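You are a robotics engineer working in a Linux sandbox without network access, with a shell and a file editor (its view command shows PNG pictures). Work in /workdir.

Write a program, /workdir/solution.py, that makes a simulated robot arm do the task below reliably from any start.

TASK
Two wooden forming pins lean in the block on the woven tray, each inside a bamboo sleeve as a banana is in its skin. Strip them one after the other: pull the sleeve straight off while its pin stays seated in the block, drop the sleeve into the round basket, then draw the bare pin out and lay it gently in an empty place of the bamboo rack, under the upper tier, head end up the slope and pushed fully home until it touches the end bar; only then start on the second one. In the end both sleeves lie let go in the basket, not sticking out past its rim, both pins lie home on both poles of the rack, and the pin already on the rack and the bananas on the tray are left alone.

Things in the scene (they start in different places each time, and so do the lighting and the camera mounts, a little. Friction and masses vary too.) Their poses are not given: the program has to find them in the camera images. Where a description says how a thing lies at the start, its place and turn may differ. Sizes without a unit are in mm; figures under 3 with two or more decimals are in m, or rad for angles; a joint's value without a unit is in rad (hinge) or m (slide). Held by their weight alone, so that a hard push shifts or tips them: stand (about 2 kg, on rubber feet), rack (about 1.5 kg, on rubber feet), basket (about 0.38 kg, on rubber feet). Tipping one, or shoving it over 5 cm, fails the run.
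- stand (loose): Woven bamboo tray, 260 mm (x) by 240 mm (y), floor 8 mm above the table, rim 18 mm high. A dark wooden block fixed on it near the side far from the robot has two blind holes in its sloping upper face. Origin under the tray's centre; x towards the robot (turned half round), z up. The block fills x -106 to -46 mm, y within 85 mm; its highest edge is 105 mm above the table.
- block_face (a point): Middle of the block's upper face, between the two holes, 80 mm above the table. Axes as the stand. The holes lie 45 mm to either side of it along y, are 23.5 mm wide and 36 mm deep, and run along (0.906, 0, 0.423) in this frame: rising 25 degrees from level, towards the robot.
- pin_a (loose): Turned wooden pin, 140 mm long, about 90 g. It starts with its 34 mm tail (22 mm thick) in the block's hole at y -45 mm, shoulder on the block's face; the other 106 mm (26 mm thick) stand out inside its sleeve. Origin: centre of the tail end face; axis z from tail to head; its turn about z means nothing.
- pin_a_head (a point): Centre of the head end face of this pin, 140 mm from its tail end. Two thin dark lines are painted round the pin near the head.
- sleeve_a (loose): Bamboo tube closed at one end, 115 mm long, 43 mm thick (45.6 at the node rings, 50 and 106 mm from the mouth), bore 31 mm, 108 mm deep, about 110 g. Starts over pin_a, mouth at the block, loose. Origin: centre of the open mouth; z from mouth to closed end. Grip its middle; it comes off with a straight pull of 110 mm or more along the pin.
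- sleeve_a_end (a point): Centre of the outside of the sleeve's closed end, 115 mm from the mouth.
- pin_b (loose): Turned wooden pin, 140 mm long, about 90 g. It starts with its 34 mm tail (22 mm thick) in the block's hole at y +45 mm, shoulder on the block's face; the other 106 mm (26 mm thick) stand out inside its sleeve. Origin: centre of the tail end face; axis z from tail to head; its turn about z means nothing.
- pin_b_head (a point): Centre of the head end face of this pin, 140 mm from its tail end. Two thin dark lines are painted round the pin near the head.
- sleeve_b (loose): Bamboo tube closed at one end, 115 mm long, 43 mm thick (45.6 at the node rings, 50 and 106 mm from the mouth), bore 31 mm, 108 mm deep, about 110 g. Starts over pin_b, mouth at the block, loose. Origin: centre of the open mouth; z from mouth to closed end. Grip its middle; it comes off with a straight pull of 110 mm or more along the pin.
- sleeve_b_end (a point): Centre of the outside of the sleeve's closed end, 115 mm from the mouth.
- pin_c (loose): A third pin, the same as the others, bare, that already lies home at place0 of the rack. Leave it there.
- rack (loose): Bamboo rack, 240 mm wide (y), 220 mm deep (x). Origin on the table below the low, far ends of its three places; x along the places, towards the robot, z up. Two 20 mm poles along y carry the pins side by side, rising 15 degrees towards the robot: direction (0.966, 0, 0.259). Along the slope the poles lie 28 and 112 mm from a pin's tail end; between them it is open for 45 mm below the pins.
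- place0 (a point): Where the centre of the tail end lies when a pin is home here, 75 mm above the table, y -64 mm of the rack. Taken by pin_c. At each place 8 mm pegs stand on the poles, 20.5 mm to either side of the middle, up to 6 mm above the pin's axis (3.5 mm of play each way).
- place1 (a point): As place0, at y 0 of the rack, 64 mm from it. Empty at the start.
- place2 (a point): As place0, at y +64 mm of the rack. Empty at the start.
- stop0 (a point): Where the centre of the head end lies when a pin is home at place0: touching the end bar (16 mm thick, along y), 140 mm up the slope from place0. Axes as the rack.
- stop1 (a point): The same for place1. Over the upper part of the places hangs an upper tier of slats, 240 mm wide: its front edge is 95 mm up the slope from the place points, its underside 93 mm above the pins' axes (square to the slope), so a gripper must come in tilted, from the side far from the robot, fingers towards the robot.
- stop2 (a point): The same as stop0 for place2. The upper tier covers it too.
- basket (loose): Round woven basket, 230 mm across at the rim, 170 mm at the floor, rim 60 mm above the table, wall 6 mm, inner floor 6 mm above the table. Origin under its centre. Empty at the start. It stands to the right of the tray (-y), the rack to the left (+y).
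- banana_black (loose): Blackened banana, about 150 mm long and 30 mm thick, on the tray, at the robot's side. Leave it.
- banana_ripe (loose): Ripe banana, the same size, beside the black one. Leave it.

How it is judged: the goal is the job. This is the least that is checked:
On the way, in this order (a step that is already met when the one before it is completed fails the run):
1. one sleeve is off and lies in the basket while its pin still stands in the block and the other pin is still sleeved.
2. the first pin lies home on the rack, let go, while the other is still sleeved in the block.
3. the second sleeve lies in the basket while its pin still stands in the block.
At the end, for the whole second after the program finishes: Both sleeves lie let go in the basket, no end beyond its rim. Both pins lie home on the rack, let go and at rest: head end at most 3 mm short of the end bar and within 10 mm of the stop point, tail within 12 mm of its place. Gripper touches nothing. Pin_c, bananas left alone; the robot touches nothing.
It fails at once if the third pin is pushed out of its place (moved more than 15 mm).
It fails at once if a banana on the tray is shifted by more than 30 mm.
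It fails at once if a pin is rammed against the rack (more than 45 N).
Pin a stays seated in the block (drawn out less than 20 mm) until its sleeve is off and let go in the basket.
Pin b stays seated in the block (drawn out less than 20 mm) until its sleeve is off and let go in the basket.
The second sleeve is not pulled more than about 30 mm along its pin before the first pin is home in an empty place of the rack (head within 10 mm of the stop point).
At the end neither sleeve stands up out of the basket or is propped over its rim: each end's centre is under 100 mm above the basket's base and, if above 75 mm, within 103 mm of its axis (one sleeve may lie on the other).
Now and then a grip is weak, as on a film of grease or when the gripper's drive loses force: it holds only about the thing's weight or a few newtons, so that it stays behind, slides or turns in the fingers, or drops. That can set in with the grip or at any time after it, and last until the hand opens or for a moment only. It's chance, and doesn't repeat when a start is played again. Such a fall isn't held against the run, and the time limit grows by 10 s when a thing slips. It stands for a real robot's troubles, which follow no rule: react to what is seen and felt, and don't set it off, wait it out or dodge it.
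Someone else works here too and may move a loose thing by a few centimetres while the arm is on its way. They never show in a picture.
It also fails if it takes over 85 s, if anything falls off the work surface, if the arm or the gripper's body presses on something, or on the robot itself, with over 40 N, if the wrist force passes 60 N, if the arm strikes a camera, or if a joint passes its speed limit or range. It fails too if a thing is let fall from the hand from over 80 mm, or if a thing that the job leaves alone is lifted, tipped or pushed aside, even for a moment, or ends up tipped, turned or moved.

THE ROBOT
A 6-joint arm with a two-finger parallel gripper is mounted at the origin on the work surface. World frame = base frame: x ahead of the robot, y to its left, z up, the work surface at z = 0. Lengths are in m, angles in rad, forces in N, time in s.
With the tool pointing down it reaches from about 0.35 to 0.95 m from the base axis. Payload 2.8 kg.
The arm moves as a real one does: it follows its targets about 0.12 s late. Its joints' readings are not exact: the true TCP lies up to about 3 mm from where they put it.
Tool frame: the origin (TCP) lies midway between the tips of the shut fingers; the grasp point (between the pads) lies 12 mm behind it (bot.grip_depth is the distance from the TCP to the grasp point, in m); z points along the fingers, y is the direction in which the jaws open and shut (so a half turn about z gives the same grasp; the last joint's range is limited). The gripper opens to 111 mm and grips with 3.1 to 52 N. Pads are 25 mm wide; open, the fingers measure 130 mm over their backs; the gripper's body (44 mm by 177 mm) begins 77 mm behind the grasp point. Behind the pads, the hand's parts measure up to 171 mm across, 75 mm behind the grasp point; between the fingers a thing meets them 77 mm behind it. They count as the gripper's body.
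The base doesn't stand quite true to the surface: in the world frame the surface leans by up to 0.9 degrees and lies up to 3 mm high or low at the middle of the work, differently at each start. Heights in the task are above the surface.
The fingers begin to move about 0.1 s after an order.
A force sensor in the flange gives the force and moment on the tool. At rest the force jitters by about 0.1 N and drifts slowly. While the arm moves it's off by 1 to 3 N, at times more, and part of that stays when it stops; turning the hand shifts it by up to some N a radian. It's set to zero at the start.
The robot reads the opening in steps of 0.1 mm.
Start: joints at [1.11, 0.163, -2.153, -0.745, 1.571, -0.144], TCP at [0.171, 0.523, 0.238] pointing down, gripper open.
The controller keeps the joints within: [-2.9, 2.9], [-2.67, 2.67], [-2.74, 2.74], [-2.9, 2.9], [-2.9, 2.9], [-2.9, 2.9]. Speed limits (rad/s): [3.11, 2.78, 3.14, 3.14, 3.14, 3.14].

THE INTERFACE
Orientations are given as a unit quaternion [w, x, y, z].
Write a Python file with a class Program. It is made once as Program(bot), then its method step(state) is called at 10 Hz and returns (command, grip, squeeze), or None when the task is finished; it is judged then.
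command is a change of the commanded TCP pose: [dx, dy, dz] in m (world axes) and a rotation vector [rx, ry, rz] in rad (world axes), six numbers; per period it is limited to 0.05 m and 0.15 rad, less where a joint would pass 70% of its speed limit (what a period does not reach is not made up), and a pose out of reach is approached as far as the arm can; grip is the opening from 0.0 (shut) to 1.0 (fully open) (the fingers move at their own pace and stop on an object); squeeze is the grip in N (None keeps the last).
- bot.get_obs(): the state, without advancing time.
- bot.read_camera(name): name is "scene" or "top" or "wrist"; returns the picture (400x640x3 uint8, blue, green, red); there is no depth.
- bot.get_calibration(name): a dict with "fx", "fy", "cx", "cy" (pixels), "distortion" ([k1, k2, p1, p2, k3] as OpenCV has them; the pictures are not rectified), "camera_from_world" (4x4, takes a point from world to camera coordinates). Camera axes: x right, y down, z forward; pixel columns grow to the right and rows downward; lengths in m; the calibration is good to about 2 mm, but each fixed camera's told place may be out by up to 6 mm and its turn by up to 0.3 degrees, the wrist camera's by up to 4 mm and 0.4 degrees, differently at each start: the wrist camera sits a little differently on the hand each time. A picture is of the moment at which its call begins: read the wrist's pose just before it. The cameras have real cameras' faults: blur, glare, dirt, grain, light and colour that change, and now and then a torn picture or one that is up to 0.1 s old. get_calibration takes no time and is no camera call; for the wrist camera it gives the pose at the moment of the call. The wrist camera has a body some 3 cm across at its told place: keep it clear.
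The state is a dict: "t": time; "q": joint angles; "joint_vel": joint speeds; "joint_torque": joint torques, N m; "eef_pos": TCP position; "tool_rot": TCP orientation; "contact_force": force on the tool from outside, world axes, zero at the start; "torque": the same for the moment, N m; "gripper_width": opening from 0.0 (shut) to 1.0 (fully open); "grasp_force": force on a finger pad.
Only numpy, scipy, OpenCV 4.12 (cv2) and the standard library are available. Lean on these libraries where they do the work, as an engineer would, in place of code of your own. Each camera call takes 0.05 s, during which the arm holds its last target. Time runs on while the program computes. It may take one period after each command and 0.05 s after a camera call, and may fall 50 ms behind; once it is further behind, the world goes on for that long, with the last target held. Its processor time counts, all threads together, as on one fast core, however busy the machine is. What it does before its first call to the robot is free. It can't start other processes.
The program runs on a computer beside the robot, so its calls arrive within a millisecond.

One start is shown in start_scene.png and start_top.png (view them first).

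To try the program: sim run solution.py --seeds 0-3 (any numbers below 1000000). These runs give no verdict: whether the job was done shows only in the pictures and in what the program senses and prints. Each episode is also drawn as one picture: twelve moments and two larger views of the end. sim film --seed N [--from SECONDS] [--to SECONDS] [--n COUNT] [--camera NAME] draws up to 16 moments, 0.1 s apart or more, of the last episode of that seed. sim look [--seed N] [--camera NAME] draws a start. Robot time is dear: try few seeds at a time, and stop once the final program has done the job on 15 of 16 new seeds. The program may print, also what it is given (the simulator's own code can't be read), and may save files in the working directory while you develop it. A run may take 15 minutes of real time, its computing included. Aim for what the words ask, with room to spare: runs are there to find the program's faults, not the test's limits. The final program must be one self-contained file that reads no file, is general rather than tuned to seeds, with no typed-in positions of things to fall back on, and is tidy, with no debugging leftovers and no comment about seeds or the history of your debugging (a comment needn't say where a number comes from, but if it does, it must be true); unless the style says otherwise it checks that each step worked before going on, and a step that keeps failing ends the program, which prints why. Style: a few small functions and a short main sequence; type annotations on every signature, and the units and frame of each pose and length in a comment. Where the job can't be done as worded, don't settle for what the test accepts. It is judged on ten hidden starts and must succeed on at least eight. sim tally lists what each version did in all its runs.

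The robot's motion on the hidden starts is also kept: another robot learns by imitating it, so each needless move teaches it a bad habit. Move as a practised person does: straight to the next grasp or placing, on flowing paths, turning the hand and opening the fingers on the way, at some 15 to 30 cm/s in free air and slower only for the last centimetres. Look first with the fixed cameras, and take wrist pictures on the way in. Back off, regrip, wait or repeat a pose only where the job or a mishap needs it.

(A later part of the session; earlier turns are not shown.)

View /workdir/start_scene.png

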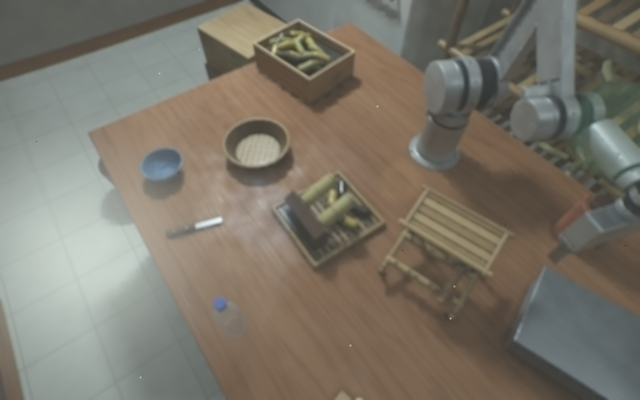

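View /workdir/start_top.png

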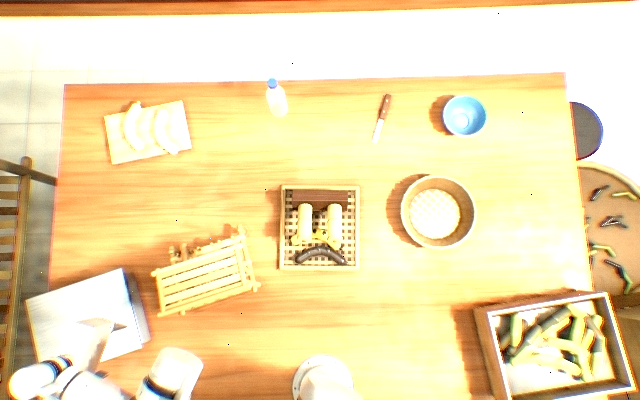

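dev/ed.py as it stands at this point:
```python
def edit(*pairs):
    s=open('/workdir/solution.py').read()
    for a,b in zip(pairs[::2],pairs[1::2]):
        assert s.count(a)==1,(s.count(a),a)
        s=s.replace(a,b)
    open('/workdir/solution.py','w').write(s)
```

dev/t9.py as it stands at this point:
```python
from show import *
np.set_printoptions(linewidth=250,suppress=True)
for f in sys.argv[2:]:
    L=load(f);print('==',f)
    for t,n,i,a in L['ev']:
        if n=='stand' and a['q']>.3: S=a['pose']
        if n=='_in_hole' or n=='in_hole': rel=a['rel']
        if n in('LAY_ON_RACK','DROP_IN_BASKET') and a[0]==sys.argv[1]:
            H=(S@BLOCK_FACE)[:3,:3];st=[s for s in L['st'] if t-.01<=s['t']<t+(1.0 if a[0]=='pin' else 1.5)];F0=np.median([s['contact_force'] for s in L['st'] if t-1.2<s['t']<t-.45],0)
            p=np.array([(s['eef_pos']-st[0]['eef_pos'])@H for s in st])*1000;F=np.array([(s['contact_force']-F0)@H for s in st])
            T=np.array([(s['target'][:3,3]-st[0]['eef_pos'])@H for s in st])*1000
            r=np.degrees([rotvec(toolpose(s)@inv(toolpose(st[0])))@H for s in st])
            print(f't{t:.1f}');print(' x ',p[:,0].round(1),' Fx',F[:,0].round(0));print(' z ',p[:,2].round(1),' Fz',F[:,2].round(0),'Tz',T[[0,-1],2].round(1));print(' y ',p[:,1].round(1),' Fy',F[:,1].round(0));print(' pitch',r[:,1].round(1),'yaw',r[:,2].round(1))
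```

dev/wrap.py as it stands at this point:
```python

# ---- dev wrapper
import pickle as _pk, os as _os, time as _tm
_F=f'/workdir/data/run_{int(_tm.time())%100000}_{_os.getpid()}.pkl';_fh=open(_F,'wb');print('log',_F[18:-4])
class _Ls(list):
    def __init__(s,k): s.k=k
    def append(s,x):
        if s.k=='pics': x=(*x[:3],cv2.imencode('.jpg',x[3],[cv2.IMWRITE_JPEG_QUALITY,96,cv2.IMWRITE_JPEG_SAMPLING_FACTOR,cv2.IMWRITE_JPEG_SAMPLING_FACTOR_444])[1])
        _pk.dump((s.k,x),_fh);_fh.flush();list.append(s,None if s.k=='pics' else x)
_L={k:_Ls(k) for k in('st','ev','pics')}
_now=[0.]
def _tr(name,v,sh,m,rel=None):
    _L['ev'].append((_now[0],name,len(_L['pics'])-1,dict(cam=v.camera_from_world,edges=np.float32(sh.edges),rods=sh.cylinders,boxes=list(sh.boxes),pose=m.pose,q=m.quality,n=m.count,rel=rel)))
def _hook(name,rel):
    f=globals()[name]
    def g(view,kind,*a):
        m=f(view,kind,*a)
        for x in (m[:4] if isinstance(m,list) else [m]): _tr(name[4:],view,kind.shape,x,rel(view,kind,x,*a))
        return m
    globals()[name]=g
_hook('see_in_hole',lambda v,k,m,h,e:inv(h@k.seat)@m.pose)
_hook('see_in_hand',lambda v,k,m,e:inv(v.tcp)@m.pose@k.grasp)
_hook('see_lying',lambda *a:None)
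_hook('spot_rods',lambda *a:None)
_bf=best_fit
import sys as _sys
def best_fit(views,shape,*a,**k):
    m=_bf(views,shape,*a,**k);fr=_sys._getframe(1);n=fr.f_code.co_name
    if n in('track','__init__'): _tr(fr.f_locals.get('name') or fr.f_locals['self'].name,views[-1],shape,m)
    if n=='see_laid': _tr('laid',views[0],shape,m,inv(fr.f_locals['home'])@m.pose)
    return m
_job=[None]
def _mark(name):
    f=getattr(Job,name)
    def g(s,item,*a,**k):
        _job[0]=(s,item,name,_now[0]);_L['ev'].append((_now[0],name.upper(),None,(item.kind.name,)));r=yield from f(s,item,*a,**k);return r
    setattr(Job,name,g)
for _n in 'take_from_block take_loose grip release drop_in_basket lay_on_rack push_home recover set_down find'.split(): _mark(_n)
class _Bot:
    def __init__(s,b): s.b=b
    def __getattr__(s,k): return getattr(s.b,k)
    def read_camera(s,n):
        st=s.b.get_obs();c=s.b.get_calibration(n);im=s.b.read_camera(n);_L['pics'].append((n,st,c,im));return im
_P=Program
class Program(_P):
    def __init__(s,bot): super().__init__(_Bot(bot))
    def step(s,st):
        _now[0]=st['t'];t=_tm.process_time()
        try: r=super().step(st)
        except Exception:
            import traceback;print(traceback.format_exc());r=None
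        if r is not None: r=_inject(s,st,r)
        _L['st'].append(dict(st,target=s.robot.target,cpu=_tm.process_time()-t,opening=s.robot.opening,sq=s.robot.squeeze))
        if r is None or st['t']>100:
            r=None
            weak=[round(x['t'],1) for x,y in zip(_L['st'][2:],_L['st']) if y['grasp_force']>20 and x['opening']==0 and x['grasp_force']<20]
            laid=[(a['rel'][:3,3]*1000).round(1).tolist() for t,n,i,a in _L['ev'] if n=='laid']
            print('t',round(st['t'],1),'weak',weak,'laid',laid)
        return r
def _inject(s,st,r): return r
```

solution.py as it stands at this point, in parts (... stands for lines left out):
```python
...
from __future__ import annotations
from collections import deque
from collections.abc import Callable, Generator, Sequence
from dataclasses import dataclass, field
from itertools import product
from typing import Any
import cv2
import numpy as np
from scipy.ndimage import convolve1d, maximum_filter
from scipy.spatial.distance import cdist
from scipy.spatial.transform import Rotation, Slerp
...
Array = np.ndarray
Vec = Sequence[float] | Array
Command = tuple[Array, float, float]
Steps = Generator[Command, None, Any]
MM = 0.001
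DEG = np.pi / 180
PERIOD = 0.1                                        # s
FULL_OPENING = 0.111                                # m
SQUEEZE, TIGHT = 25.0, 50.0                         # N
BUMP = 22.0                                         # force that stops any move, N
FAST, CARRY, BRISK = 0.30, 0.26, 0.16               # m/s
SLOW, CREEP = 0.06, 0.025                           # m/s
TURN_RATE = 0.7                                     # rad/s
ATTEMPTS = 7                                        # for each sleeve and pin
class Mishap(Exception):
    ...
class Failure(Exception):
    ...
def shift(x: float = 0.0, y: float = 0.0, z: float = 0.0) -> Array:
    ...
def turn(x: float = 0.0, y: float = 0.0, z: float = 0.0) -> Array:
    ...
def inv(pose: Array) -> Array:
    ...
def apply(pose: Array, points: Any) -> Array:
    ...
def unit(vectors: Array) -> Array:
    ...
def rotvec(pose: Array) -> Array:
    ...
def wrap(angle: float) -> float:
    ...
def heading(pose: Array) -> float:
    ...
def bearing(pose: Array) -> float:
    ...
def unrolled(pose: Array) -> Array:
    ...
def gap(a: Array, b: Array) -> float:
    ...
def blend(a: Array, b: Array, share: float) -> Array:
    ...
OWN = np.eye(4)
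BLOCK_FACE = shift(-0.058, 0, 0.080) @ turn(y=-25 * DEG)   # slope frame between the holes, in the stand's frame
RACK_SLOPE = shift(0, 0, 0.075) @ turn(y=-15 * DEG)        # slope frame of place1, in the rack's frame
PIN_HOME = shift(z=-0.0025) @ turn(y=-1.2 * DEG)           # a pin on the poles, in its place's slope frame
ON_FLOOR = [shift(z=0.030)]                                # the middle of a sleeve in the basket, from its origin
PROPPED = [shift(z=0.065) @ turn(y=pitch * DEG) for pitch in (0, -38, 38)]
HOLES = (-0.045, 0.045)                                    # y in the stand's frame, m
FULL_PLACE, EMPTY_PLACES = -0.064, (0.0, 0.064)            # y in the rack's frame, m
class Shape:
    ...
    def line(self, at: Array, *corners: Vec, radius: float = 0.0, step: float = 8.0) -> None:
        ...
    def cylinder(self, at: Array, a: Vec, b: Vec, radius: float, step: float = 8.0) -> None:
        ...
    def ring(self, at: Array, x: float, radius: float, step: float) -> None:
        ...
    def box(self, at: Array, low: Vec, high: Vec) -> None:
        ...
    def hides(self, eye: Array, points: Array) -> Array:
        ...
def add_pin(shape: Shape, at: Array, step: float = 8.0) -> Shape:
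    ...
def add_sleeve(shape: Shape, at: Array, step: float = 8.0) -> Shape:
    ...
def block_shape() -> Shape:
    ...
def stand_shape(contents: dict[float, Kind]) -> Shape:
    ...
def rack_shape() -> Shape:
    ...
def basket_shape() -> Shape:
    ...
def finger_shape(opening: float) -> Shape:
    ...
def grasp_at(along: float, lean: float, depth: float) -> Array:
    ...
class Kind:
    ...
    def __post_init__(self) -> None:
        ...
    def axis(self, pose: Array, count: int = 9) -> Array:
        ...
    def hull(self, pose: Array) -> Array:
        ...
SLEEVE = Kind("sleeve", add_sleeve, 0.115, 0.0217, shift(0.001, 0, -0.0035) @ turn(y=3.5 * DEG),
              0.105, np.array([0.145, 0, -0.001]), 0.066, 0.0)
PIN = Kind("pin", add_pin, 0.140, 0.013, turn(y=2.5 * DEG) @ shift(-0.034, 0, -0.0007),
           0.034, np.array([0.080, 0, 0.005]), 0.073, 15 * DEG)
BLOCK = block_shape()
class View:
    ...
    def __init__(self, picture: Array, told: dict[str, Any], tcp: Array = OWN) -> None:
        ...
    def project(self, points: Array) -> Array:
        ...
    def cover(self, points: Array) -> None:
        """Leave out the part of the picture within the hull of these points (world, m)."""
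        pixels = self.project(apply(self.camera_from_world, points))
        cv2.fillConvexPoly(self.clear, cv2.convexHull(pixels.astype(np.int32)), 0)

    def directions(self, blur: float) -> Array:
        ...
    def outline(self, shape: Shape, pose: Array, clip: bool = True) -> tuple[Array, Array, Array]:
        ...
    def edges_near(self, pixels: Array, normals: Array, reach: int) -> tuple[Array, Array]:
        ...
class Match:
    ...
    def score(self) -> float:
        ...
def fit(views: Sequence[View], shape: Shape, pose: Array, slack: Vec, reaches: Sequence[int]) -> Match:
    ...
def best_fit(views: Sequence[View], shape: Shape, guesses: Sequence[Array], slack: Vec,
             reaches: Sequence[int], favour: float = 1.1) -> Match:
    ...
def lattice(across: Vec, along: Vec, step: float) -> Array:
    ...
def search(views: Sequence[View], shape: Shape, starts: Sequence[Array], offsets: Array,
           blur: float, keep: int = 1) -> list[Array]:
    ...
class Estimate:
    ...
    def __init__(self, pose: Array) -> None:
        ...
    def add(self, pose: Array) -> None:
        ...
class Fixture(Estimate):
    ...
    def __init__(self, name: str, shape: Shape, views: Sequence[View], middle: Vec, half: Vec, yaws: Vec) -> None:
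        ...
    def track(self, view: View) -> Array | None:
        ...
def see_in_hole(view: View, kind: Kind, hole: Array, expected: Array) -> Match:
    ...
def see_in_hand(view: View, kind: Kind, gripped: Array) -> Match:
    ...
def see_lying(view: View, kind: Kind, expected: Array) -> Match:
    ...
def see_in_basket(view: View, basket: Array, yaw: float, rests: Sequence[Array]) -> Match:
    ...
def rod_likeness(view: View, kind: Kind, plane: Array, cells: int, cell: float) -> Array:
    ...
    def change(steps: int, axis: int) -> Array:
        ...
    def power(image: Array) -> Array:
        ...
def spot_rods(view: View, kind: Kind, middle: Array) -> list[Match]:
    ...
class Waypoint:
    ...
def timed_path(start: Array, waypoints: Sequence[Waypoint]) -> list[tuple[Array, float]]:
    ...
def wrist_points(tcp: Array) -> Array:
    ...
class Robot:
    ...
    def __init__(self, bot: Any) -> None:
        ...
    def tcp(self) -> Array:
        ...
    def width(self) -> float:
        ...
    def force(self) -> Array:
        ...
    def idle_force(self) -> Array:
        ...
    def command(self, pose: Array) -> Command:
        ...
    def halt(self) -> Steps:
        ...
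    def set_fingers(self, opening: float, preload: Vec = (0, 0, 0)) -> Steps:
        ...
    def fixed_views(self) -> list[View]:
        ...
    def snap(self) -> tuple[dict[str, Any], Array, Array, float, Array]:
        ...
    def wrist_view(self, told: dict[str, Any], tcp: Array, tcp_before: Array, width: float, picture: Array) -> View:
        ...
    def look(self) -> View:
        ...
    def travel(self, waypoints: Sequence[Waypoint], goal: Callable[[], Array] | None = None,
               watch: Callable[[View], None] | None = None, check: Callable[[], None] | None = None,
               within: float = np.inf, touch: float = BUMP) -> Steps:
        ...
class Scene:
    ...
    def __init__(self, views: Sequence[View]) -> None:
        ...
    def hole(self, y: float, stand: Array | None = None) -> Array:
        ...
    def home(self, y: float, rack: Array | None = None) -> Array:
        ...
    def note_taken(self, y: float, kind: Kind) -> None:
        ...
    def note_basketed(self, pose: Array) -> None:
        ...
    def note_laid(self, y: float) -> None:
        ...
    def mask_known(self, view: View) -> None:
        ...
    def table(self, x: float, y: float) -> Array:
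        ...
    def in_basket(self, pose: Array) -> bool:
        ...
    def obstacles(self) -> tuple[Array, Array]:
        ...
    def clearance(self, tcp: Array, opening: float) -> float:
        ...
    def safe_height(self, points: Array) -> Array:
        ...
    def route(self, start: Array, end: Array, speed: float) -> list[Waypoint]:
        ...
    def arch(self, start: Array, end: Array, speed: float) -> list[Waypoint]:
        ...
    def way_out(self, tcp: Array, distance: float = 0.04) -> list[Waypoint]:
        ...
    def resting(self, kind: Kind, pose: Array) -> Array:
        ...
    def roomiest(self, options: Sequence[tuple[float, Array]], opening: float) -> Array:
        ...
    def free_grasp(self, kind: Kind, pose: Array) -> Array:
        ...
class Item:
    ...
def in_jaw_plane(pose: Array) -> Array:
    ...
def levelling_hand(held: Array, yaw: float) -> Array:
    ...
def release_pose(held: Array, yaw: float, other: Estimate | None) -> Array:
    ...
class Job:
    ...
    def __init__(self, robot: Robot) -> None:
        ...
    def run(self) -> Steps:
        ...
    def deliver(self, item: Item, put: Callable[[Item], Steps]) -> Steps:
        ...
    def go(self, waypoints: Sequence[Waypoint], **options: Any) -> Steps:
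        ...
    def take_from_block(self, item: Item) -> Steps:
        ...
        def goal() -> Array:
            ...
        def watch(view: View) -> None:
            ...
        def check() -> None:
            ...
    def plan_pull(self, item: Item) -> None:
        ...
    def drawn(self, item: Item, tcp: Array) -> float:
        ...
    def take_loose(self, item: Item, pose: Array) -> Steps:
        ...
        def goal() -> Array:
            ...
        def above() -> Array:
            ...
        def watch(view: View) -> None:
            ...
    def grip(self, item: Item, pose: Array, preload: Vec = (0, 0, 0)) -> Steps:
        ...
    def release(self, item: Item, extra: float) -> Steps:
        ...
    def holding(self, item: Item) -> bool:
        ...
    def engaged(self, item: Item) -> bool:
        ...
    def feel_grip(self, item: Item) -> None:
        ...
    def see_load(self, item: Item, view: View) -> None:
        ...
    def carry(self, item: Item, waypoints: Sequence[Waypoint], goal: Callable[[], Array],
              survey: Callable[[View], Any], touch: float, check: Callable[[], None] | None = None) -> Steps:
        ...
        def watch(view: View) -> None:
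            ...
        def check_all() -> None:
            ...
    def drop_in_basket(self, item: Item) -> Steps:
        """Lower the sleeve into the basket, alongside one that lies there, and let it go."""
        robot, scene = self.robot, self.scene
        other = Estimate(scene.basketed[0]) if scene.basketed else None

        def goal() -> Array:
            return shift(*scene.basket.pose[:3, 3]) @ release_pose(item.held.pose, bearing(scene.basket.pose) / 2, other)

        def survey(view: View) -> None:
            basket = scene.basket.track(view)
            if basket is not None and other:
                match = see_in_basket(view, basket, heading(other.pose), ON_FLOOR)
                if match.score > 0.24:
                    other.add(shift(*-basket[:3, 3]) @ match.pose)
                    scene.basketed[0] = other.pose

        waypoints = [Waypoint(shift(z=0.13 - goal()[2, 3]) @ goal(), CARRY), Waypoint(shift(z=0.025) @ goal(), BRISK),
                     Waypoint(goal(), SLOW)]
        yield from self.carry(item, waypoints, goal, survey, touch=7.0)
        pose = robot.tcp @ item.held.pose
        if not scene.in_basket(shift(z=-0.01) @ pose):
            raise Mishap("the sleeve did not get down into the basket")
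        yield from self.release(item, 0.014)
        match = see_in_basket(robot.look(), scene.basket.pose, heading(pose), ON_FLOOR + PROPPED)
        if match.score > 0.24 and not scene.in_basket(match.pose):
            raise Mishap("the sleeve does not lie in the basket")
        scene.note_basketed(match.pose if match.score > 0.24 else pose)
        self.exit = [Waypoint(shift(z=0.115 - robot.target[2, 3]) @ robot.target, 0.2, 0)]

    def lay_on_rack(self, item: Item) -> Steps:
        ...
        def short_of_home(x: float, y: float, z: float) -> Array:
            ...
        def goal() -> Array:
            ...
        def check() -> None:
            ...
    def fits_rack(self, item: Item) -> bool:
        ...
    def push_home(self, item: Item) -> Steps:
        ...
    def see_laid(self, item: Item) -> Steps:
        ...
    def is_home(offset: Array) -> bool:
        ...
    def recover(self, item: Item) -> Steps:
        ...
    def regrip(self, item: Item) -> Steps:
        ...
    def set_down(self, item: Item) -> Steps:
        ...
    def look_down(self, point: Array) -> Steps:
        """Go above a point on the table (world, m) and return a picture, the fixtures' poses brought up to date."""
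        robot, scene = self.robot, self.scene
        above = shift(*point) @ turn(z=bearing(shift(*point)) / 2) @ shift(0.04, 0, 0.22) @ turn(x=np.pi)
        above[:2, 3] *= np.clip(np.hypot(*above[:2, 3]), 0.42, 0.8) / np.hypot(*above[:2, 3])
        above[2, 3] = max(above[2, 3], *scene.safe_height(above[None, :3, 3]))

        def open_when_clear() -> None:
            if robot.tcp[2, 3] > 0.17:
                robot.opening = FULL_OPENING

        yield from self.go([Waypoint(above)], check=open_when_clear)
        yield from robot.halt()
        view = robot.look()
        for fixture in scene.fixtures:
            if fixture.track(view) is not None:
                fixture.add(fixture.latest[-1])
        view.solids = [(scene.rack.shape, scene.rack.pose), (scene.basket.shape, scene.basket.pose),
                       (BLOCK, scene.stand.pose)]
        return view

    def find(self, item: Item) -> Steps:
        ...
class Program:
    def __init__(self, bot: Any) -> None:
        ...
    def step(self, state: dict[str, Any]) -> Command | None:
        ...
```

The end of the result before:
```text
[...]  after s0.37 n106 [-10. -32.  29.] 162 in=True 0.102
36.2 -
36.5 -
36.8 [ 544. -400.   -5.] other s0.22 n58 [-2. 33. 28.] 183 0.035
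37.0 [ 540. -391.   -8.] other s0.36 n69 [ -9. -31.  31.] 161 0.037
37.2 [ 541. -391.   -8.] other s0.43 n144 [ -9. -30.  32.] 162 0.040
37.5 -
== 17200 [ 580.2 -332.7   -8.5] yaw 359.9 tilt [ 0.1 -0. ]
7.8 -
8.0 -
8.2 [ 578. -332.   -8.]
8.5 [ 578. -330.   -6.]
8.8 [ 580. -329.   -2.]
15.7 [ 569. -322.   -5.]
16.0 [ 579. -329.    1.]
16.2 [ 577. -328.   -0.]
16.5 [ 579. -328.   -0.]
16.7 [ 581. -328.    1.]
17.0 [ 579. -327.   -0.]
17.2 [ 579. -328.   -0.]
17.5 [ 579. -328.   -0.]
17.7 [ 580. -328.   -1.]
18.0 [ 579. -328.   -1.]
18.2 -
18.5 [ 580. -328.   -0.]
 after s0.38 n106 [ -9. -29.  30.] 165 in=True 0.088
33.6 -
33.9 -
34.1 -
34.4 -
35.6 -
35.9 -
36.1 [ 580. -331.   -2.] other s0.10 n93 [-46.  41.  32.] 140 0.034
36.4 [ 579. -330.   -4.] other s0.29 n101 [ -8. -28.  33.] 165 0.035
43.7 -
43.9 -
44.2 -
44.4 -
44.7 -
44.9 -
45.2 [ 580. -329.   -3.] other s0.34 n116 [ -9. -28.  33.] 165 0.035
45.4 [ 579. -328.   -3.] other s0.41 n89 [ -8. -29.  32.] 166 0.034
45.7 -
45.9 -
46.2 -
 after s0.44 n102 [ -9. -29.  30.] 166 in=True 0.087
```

```bash
cd /workdir/dev && cat > e23.py <<'E'
from ed import edit
edit('''        match = see_in_basket(robot.look(), scene.basket.pose, heading(pose), ON_FLOOR + PROPPED)
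''','''        view = robot.look()
        scene.mask_known(view)
        match = see_in_basket(view, scene.basket.pose, heading(pose), ON_FLOOR + PROPPED)
''',
'''        pixels = self.project(apply(self.camera_from_world, points))
        cv2.fillConvexPoly(self.clear, cv2.convexHull(pixels.astype(np.int32)), 0)
''','''        seen = apply(self.camera_from_world, points)
        if (seen[:, 2] > 0.02).sum() > 2:
            cv2.fillConvexPoly(self.clear, cv2.convexHull(self.project(seen[seen[:, 2] > 0.02]).astype(np.int32)), 0)
''')
E
python3 e23.py; python3 - <<'E'
s=open('wrap.py').read()
s=s.replace("_hook('see_lying',lambda *a:None)","_hook('see_lying',lambda *a:None)\n_hook('see_in_basket',None)")
s=s.replace("_tr(name[4:],view,kind.shape,x,rel(view,kind,x,*a))","_tr(name[4:],view,kind.shape if rel else SLEEVE.shape,x,rel(view,kind,x,*a) if rel else None)")
s=s.replace("            print('t',","            T=[x['t'] for x in _L['st']];print('late',[(round(a,1),round(b-a,2)) for a,b in zip(T,T[1:]) if b-a>.165])\n            print('t',")
open('wrap.py','w').write(s)
E
cd ..; cat solution.py dev/wrap.py > dev/run.py && sim run dev/run.py --seeds 16,18-20 | tee /tmp/o.txt; cd dev; ids=$(grep -o 'log .*' /tmp/o.txt | cut -d' ' -f2); python3 t9.py pin $ids | grep -v -e pitch -e ' y '; python3 t9.py sleeve $ids| grep -v -e pitch -e ' y '; for i in $ids; do python3 show.py e $i 0 99 in_basket RELEASE; done; sim tally | tail -2
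```

```text
seed 16: ran (41.88 s, 0.33 s of it while the program computed)
  peaks (forces smoothed over 0.04 s; joint_speed as a share of its limit): {'wrist_N': 8.59, 'joint_speed': 0.44}; upsets: ['basket was moved 20 mm at 7.6 s']
  printed:
    log 19005_6195
    late [(0.0, 0.57)]
    t 40.6 weak [] laid [[-0.0, 0.3, -0.4], [0.0, -2.1, -0.1]]
seed 18: ran (43.56 s, 0.41 s of it while the program computed)
  peaks (forces smoothed over 0.04 s; joint_speed as a share of its limit): {'wrist_N': 8.35, 'joint_speed': 0.47}; upsets: ['basket was moved 35 mm at 9.7 s']
  printed:
    log 19005_6197
    5.4 s: the grip on the sleeve is weak
    late [(0.0, 0.66), (5.8, 0.25), (31.5, 0.2)]
    t 42.3 weak [5.4, 5.5] laid [[-0.2, -0.2, 0.5], [-0.0, -0.1, 0.6]]
seed 19: ran (43.4 s, 0.4 s of it while the program computed)
  peaks (forces smoothed over 0.04 s; joint_speed as a share of its limit): {'wrist_N': 8.05, 'joint_speed': 0.42}
  printed:
    log 19005_6201
    34.1 s: the grip on the pin is weak
    late [(0.0, 0.65), (29.8, 0.2), (34.5, 0.25)]
    t 42.1 weak [34.1] laid [[-1.0, 0.3, -0.2], [0.5, -1.3, 0.0]]
seed 20: ran (44.75 s, 0.2 s of it while the program computed)
  peaks (forces smoothed over 0.04 s; joint_speed as a share of its limit): {'wrist_N': 17.63, 'joint_speed': 0.41}; upsets: ['basket was moved 26 mm at 9.3 s']
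  printed:
    log 19005_6207
    5.3 s: the grip on the sleeve is weak
    16.3 s: the grip on the pin is weak
    late [(0.0, 0.45), (5.8, 0.25), (16.7, 0.25), (32.5, 0.2)]
    t 43.5 weak [5.5, 16.3, 16.4] laid [[0.0, -0.5, -0.5], [0.1, -0.0, -0.4]]
seed 16 drawn, picture: /workdir/pics/film_38_16.png
seed 18 drawn, picture: /workdir/pics/film_38_18.png
seed 19 drawn, picture: /workdir/pics/film_38_19.png
seed 20 drawn, picture: /workdir/pics/film_38_20.png
4 run
== 19005_6195
t15.2
 x  [ 0.   0.   0.1  3.  11.5 26.9 38.9 55.3]  Fx [-1. -1. -1. -6. -4. -4. -2. -1.]
 z  [0.  0.4 0.7 3.9 3.  4.7 4.  9.3]  Fz [-2. -3. -4. -6. -2. -5. -2. -0.] Tz [ 2.5 23.8]
t34.1
 x  [ 0.   0.   0.1  3.2 11.8 27.  38.8 55.4]  Fx [-1. -0. -1. -4. -2. -4.  0. -0.]
 z  [0.  0.4 0.7 3.8 2.7 4.6 3.9 7.9]  Fz [-1. -2. -4. -4. -2. -3. -1. -0.] Tz [ 2.4 15.2]
== 19005_6197
t16.5
 x  [ 0.   0.   0.1  3.4 12.3 26.2 38.2 55.8]  Fx [-1.  0.  0. -4. -1. -4. -2. -1.]
 z  [0.  0.4 0.6 3.5 2.4 4.9 4.1 8.9]  Fz [-3. -4. -6. -6. -1. -5. -2. -1.] Tz [ 2.7 23.1]
t35.6
 x  [ 0.   0.1  0.2  3.8 12.6 26.8 39.1 55.6]  Fx [-2. -1. -2. -5. -4. -5. -1. -0.]
 z  [0.  0.4 1.3 4.7 3.2 5.2 3.9 7.8]  Fz [-2. -3. -6. -5. -2. -3. -2. -1.] Tz [ 2.9 14.5]
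== 19005_6201
t15.1
 x  [ 0.   0.   0.2  3.8 11.7 25.7 38.  56. ]  Fx [-1.  0. -2. -3. -2. -3. -0. -1.]
 z  [0.  1.  2.5 5.5 4.  5.9 4.5 9. ]  Fz [-6. -6. -9. -4.  1. -1. -1. -1.] Tz [ 2.2 23. ]
t34.0
 x  [ 0.  -0.5 -0.5 -0.5 -0.5 -0.5 -0.5 -0.3]  Fx [-1. -0. -0. -0. -1. -0. -0. -1.]
 z  [0.  0.8 0.8 0.8 0.8 0.8 0.8 0.5]  Fz [-1. -1. -1. -1. -1. -1. -1. -0.] Tz [0.3 0.3]
t35.6
 x  [ 0.   0.   1.4  7.1 14.5 28.3 40.2 56.6]  Fx [ 1. -1. -5. -3. -3. -2. -2. -1.]
 z  [ 0.  -0.  -0.4 -0.3 -1.2  1.3  0.8  5.8]  Fz [ 1.  2.  3.  3.  3. -2. -1.  0.] Tz [-0.7 12.9]
== 19005_6207
t16.1
 x  [ 0.  -0.   0.   0.1  0.4  0.6  0.7  0.7]  Fx [-1. -1. -1. -1.  0. -1. -1. -0.]
 z  [0.  0.7 0.7 0.7 1.6 2.6 3.1 3.2]  Fz [-2. -1. -1. -1. -1. -1. -1. -1.] Tz [2.2 2.2]
t17.8
 x  [ 0.   0.   0.8  6.6 14.4 28.1 40.1 57.3]  Fx [ 0. -0. -1. -1. -2. -3. -0. -0.]
 z  [ 0.   0.   0.3  0.1 -0.9  1.7  1.4  7.6]  Fz [ 0. -0. -1.  1.  3. -3. -0.  0.] Tz [-1.  24.6]
t36.8
 x  [ 0.   0.   0.1  3.9 12.8 26.6 38.4 55. ]  Fx [-0.  0. -0. -3. -2. -3. -1. -1.]
 z  [0.  0.4 0.5 2.3 1.3 4.7 4.2 8.6]  Fz [-3. -3. -4. -5. -2. -4. -2. -0.] Tz [ 2.2 16.3]
== 19005_6195
t5.3
 x  [  0.    0.1   0.3   1.3   7.8  20.5  32.2  50.   63.2  81.8  95.1 113.3]  Fx [ 0. -1. -1. -2. -1. -2. -2. -1. -1. -1. -1. -1.]
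 z  [0.  1.  2.8 6.8 5.  5.  3.1 4.3 2.3 3.4 1.3 2.5]  Fz [ 2. -0. -1. -2. -3. -1. -1. -1. -1. -0. -2. -1.] Tz [ 3.3 -1.5]
t25.4
 x  [  0.   -0.1  -0.    1.1   7.7  20.5  31.9  49.   62.4  81.1  94.4 112.7]  Fx [ 5.  5.  2. -2. -2. -2. -2. -2. -2. -2. -2. -2.]
 z  [0.  0.2 1.3 5.9 4.6 4.8 3.3 5.3 3.2 4.2 2.1 3.3]  Fz [-2. -2. -3. -4. -3. -3. -3. -2. -3. -2. -2. -1.] Tz [ 3.5 -0.6]
== 19005_6197
t5.2
 x  [0.  0.  0.3 0.4 0.5 0.6 0.6 0.6 0.6 0.1 0.1 0.1 0.1]  Fx [-0. -1. -0. -0. -0. -0.  0.  0.  0.  0. -0.  0. -0.]
 z  [0.  0.4 1.8 3.2 3.5 3.5 3.5 3.5 3.5 4.1 4.2 4.2 4.2]  Fz [ 1. -0. -1. -1. -1. -1. -1. -1. -1. -0. -0. -0. -0.] Tz [3.2 3.2]
t6.8
 x  [  0.    0.    0.1   2.4   9.5  22.7  34.5  52.   64.6  82.4  94.7 113.4]  Fx [-0. -0. -0.  0. -1. -1. -1. -1. -0. -0. -2. -1.]
 z  [ 0.   0.   1.2  3.3  0.3 -0.1 -1.9  0.1 -1.   1.5  0.6  2. ]  Fz [ 1.  0. -0.  1. -0.  1. -0.  2. -1.  1.  0.  0.] Tz [-1.   6.8]
t26.8
 x  [  0.   -0.1  -0.    1.3   8.2  21.4  32.9  50.5  63.1  80.9  93.3 112. ]  Fx [ 3.  3.  2. -2. -2. -2. -2. -2. -2. -2. -2. -2.]
 z  [0.  0.4 2.2 6.8 4.5 3.9 2.3 3.8 2.4 4.5 3.3 4.4]  Fz [-2. -3. -3. -5. -3. -2. -3. -1. -1. -2. -3. -1.] Tz [3.2 9.7]
== 19005_6201
t5.4
 x  [  0.   -0.1   0.1   1.7   8.8  22.2  33.3  50.9  64.   82.8  95.6 112.9]  Fx [-0. -1. -0. -1.  0. -2. -2. -1. -2. -0. -2. -1.]
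 z  [0.  0.5 1.5 6.1 3.8 3.2 1.9 3.4 1.5 2.6 0.9 3.5]  Fz [ 1. -1. -2. -2. -1. -1. -2. -1. -1. -0. -1. -0.] Tz [3.1 8.8]
t25.1
 x  [  0.   -0.2  -0.    1.6   8.9  21.9  32.9  50.6  63.6  82.4  95.1 112.7]  Fx [ 0. -0.  0. -0. -1. -1. -1. -1. -0. -1. -1. -1.]
 z  [0.  0.4 1.1 5.6 3.3 3.2 1.9 3.4 1.5 2.7 1.1 3.5]  Fz [ 0. -1. -2. -2. -1. -0. -1. -1. -2. -1. -2.  0.] Tz [2.9 9.4]
== 19005_6207
t5.3
 x  [ 0.  -0.3 -0.4 -0.4 -0.4 -0.5 -0.6 -0.6 -0.6 -0.6 -0.6 -0.6 -0.6]  Fx [-0.  1.  0. -0. -0. -0.  0.  0. -0.  0.  0. -0.  0.]
 z  [0.  0.6 1.3 2.4 3.1 3.4 3.7 3.9 3.9 3.9 3.9 3.9 3.9]  Fz [-1. -0. -1. -2. -3. -3. -1. -1. -1. -1. -1. -1. -1.] Tz [3. 3.]
t6.8
 x  [  0.    0.    0.1   2.2   9.3  22.2  33.8  51.6  64.2  82.2  94.4 113.1]  Fx [ 0.  0. -1. -1. -1. -1. -3. -1. -2. -1. -1. -1.]
 z  [ 0.   0.   0.8  3.2  0.4  0.6 -1.2  0.6 -0.5  2.1  1.5  3.1]  Fz [ 1.  1. -1. -0.  0.  1.  0.  0. -1. -0.  0.  0.] Tz [-0.9  7.8]
t28.2
 x  [  0.   -0.2   0.    1.7   8.6  22.   33.1  50.8  63.7  82.5  95.2 112.8]  Fx [-1. -1. -1. -1. -1. -2. -0. -0. -1. -1. -1. -1.]
 z  [0.  0.4 1.8 6.1 3.8 3.1 1.9 3.4 1.6 2.6 1.1 3.5]  Fz [ 0.  0. -1. -2. -0. -1. -1. -1. -2. -1. -1. -1.] Tz [3.  7.6]
10.28 RELEASE sleeve
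10.57 in_basket #33 q0.52 n109 [ 443.8 -427.6   31.4] yaw 158.0 tilt [ 1.5 -0.6]
20.38 RELEASE pin
27.52 in_basket #83 q0.20 n76 [ 434.5 -394.5   36. ] yaw 133.9 tilt [-1.4  1.4]
27.77 in_basket #84 q0.19 n109 [ 434.4 -399.4   34.4] yaw 131.7 tilt [ 0.2 -0.2]
28.02 in_basket #85 q0.45 n115 [ 443.3 -428.9   32.9] yaw 157.6 tilt [ 0.1 -0. ]
28.27 in_basket #86 q0.42 n140 [ 444.1 -427.9   34.2] yaw 157.6 tilt [-0.5  0.2]
28.52 in_basket #87 q0.42 n96 [ 443.6 -427.7   31.3] yaw 157.1 tilt [ 0.6 -0.3]
28.77 in_basket #88 q0.51 n89 [ 443.4 -427.6   30.1] yaw 157.5 tilt [ 0.6 -0.2]
29.02 in_basket #89 q0.48 n82 [ 443.3 -427.8   30.1] yaw 157.3 tilt [ 0.7 -0.3]
29.27 in_basket #90 q0.43 n105 [ 443.  -427.8   29.1] yaw 158.1 tilt [ 1.2 -0.5]
29.52 in_basket #91 q0.43 n101 [ 443.4 -427.8   30.4] yaw 157.7 tilt [ 1.2 -0.5]
29.73 RELEASE sleeve
30.02 in_basket #92 q0.44 n107 [ 465.6 -372.    33.2] yaw 156.9 tilt [ 1.3 -0.5]
39.12 RELEASE pin
5.76 RELEASE sleeve
11.91 RELEASE sleeve
12.21 in_basket #36 q0.44 n109 [ 605.8 -314.7   28.7] yaw 166.6 tilt [ 1.1 -0.3]
21.71 RELEASE pin
29.21 in_basket #87 q0.28 n78 [ 596.9 -315.    29.5] yaw 167.4 tilt [-2.1  0.5]
29.46 in_basket #88 q0.34 n117 [ 596.7 -313.9   29.9] yaw 166.8 tilt [-1.6  0.4]
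29.71 in_basket #89 q0.43 n113 [ 606.1 -315.2   30.1] yaw 166.0 tilt [ 0.3 -0.1]
29.96 in_basket #90 q0.44 n94 [ 605.7 -315.3   28.4] yaw 166.7 tilt [-0.4  0.1]
30.21 in_basket #91 q0.46 n80 [ 605.1 -315.2   27.6] yaw 166.8 tilt [ 0.1 -0. ]
30.46 in_basket #92 q0.47 n77 [ 604.9 -315.5   27.2] yaw 166.9 tilt [-0.3  0.1]
30.71 in_basket #93 q0.43 n82 [ 605.  -315.1   27.8] yaw 167.1 tilt [-0.  0.]
31.16 RELEASE sleeve
31.46 in_basket #95 q0.42 n107 [ 617.8 -254.7   28.9] yaw 166.2 tilt [ 1.3 -0.3]
40.81 RELEASE pin
10.40 RELEASE sleeve
10.70 in_basket #32 q0.32 n128 [ 658.3 -409.6   26.1] yaw 164.5 tilt [-0.5  0.1]
20.10 RELEASE pin
27.50 in_basket #83 q0.22 n61 [ 648.9 -351.9   22.9] yaw 169.7 tilt [-0.6  0.1]
27.75 in_basket #84 q0.16 n108 [ 655.8 -337.3   23.9] yaw 178.3 tilt [-0.2  0. ]
28.00 in_basket #85 q0.42 n119 [ 651.8 -409.5   25.6] yaw 163.9 tilt [ 0.1 -0. ]
28.25 in_basket #86 q0.48 n102 [ 651.7 -408.8   25. ] yaw 164.2 tilt [ 0.3 -0.1]
28.50 in_basket #87 q0.44 n89 [ 651.7 -408.5   24.9] yaw 164.2 tilt [ 0.5 -0.1]
28.75 in_basket #88 q0.51 n83 [ 651.2 -408.6   24.2] yaw 164.4 tilt [ 0.3 -0.1]
29.00 in_basket #89 q0.53 n80 [ 651.2 -408.7   24.2] yaw 164.4 tilt [ 0.5 -0.1]
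29.25 in_basket #90 q0.56 n105 [ 651.2 -408.5   24.5] yaw 164.2 tilt [ 0.6 -0.2]
29.45 RELEASE sleeve
29.75 in_basket #91 q0.41 n113 [ 667.9 -347.6   25.9] yaw 164.2 tilt [ 1.1 -0.3]
34.55 RELEASE pin
40.65 RELEASE pin
5.80 RELEASE sleeve
11.70 RELEASE sleeve
12.00 in_basket #36 q0.45 n118 [ 594.8 -407.7   31.1] yaw 163.1 tilt [ 1.  -0.3]
16.70 RELEASE pin
23.15 RELEASE pin
28.65 in_basket #82 q0.29 n36 [ 603.5 -336.5   31.9] yaw 171.3 tilt [ 0.1 -0. ]
28.90 in_basket #83 q0.32 n38 [ 598.3 -336.1   31.5] yaw 171.6 tilt [ 0.2 -0. ]
30.40 in_basket #89 q0.46 n42 [ 594.7 -408.7   34.4] yaw 163.1 tilt [-0.5  0.2]
30.65 in_basket #90 q0.44 n107 [ 594.7 -408.7   32.9] yaw 162.9 tilt [-0.3  0.1]
30.90 in_basket #91 q0.42 n140 [ 595.3 -408.3   34.6] yaw 163.0 tilt [-0.5  0.1]
31.15 in_basket #92 q0.53 n118 [ 594.7 -408.4   32.5] yaw 163.4 tilt [-0.4  0.1]
31.40 in_basket #93 q0.44 n91 [ 593.5 -410.5   28.5] yaw 162.9 tilt [ 0.3 -0.1]
31.65 in_basket #94 q0.53 n77 [ 594.  -409.4   30.8] yaw 163.0 tilt [ 0.6 -0.2]
31.90 in_basket #95 q0.51 n98 [ 594.4 -409.    31.3] yaw 162.8 tilt [ 1.  -0.3]
32.15 in_basket #96 q0.56 n97 [ 594.7 -409.3   30.6] yaw 162.7 tilt [ 0.9 -0.3]
32.25 RELEASE sleeve
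32.55 in_basket #97 q0.44 n112 [ 614.5 -354.    31.4] yaw 162.4 tilt [ 1.7 -0.5]
42.00 RELEASE pin
version 9, dev/run.py: 4 runs, on seeds 16,18-20; peak wrist force 18 N, highest fall 9 mm, largest shift of a thing to be left alone 3 mm
The program as it stands hasn't run.
```

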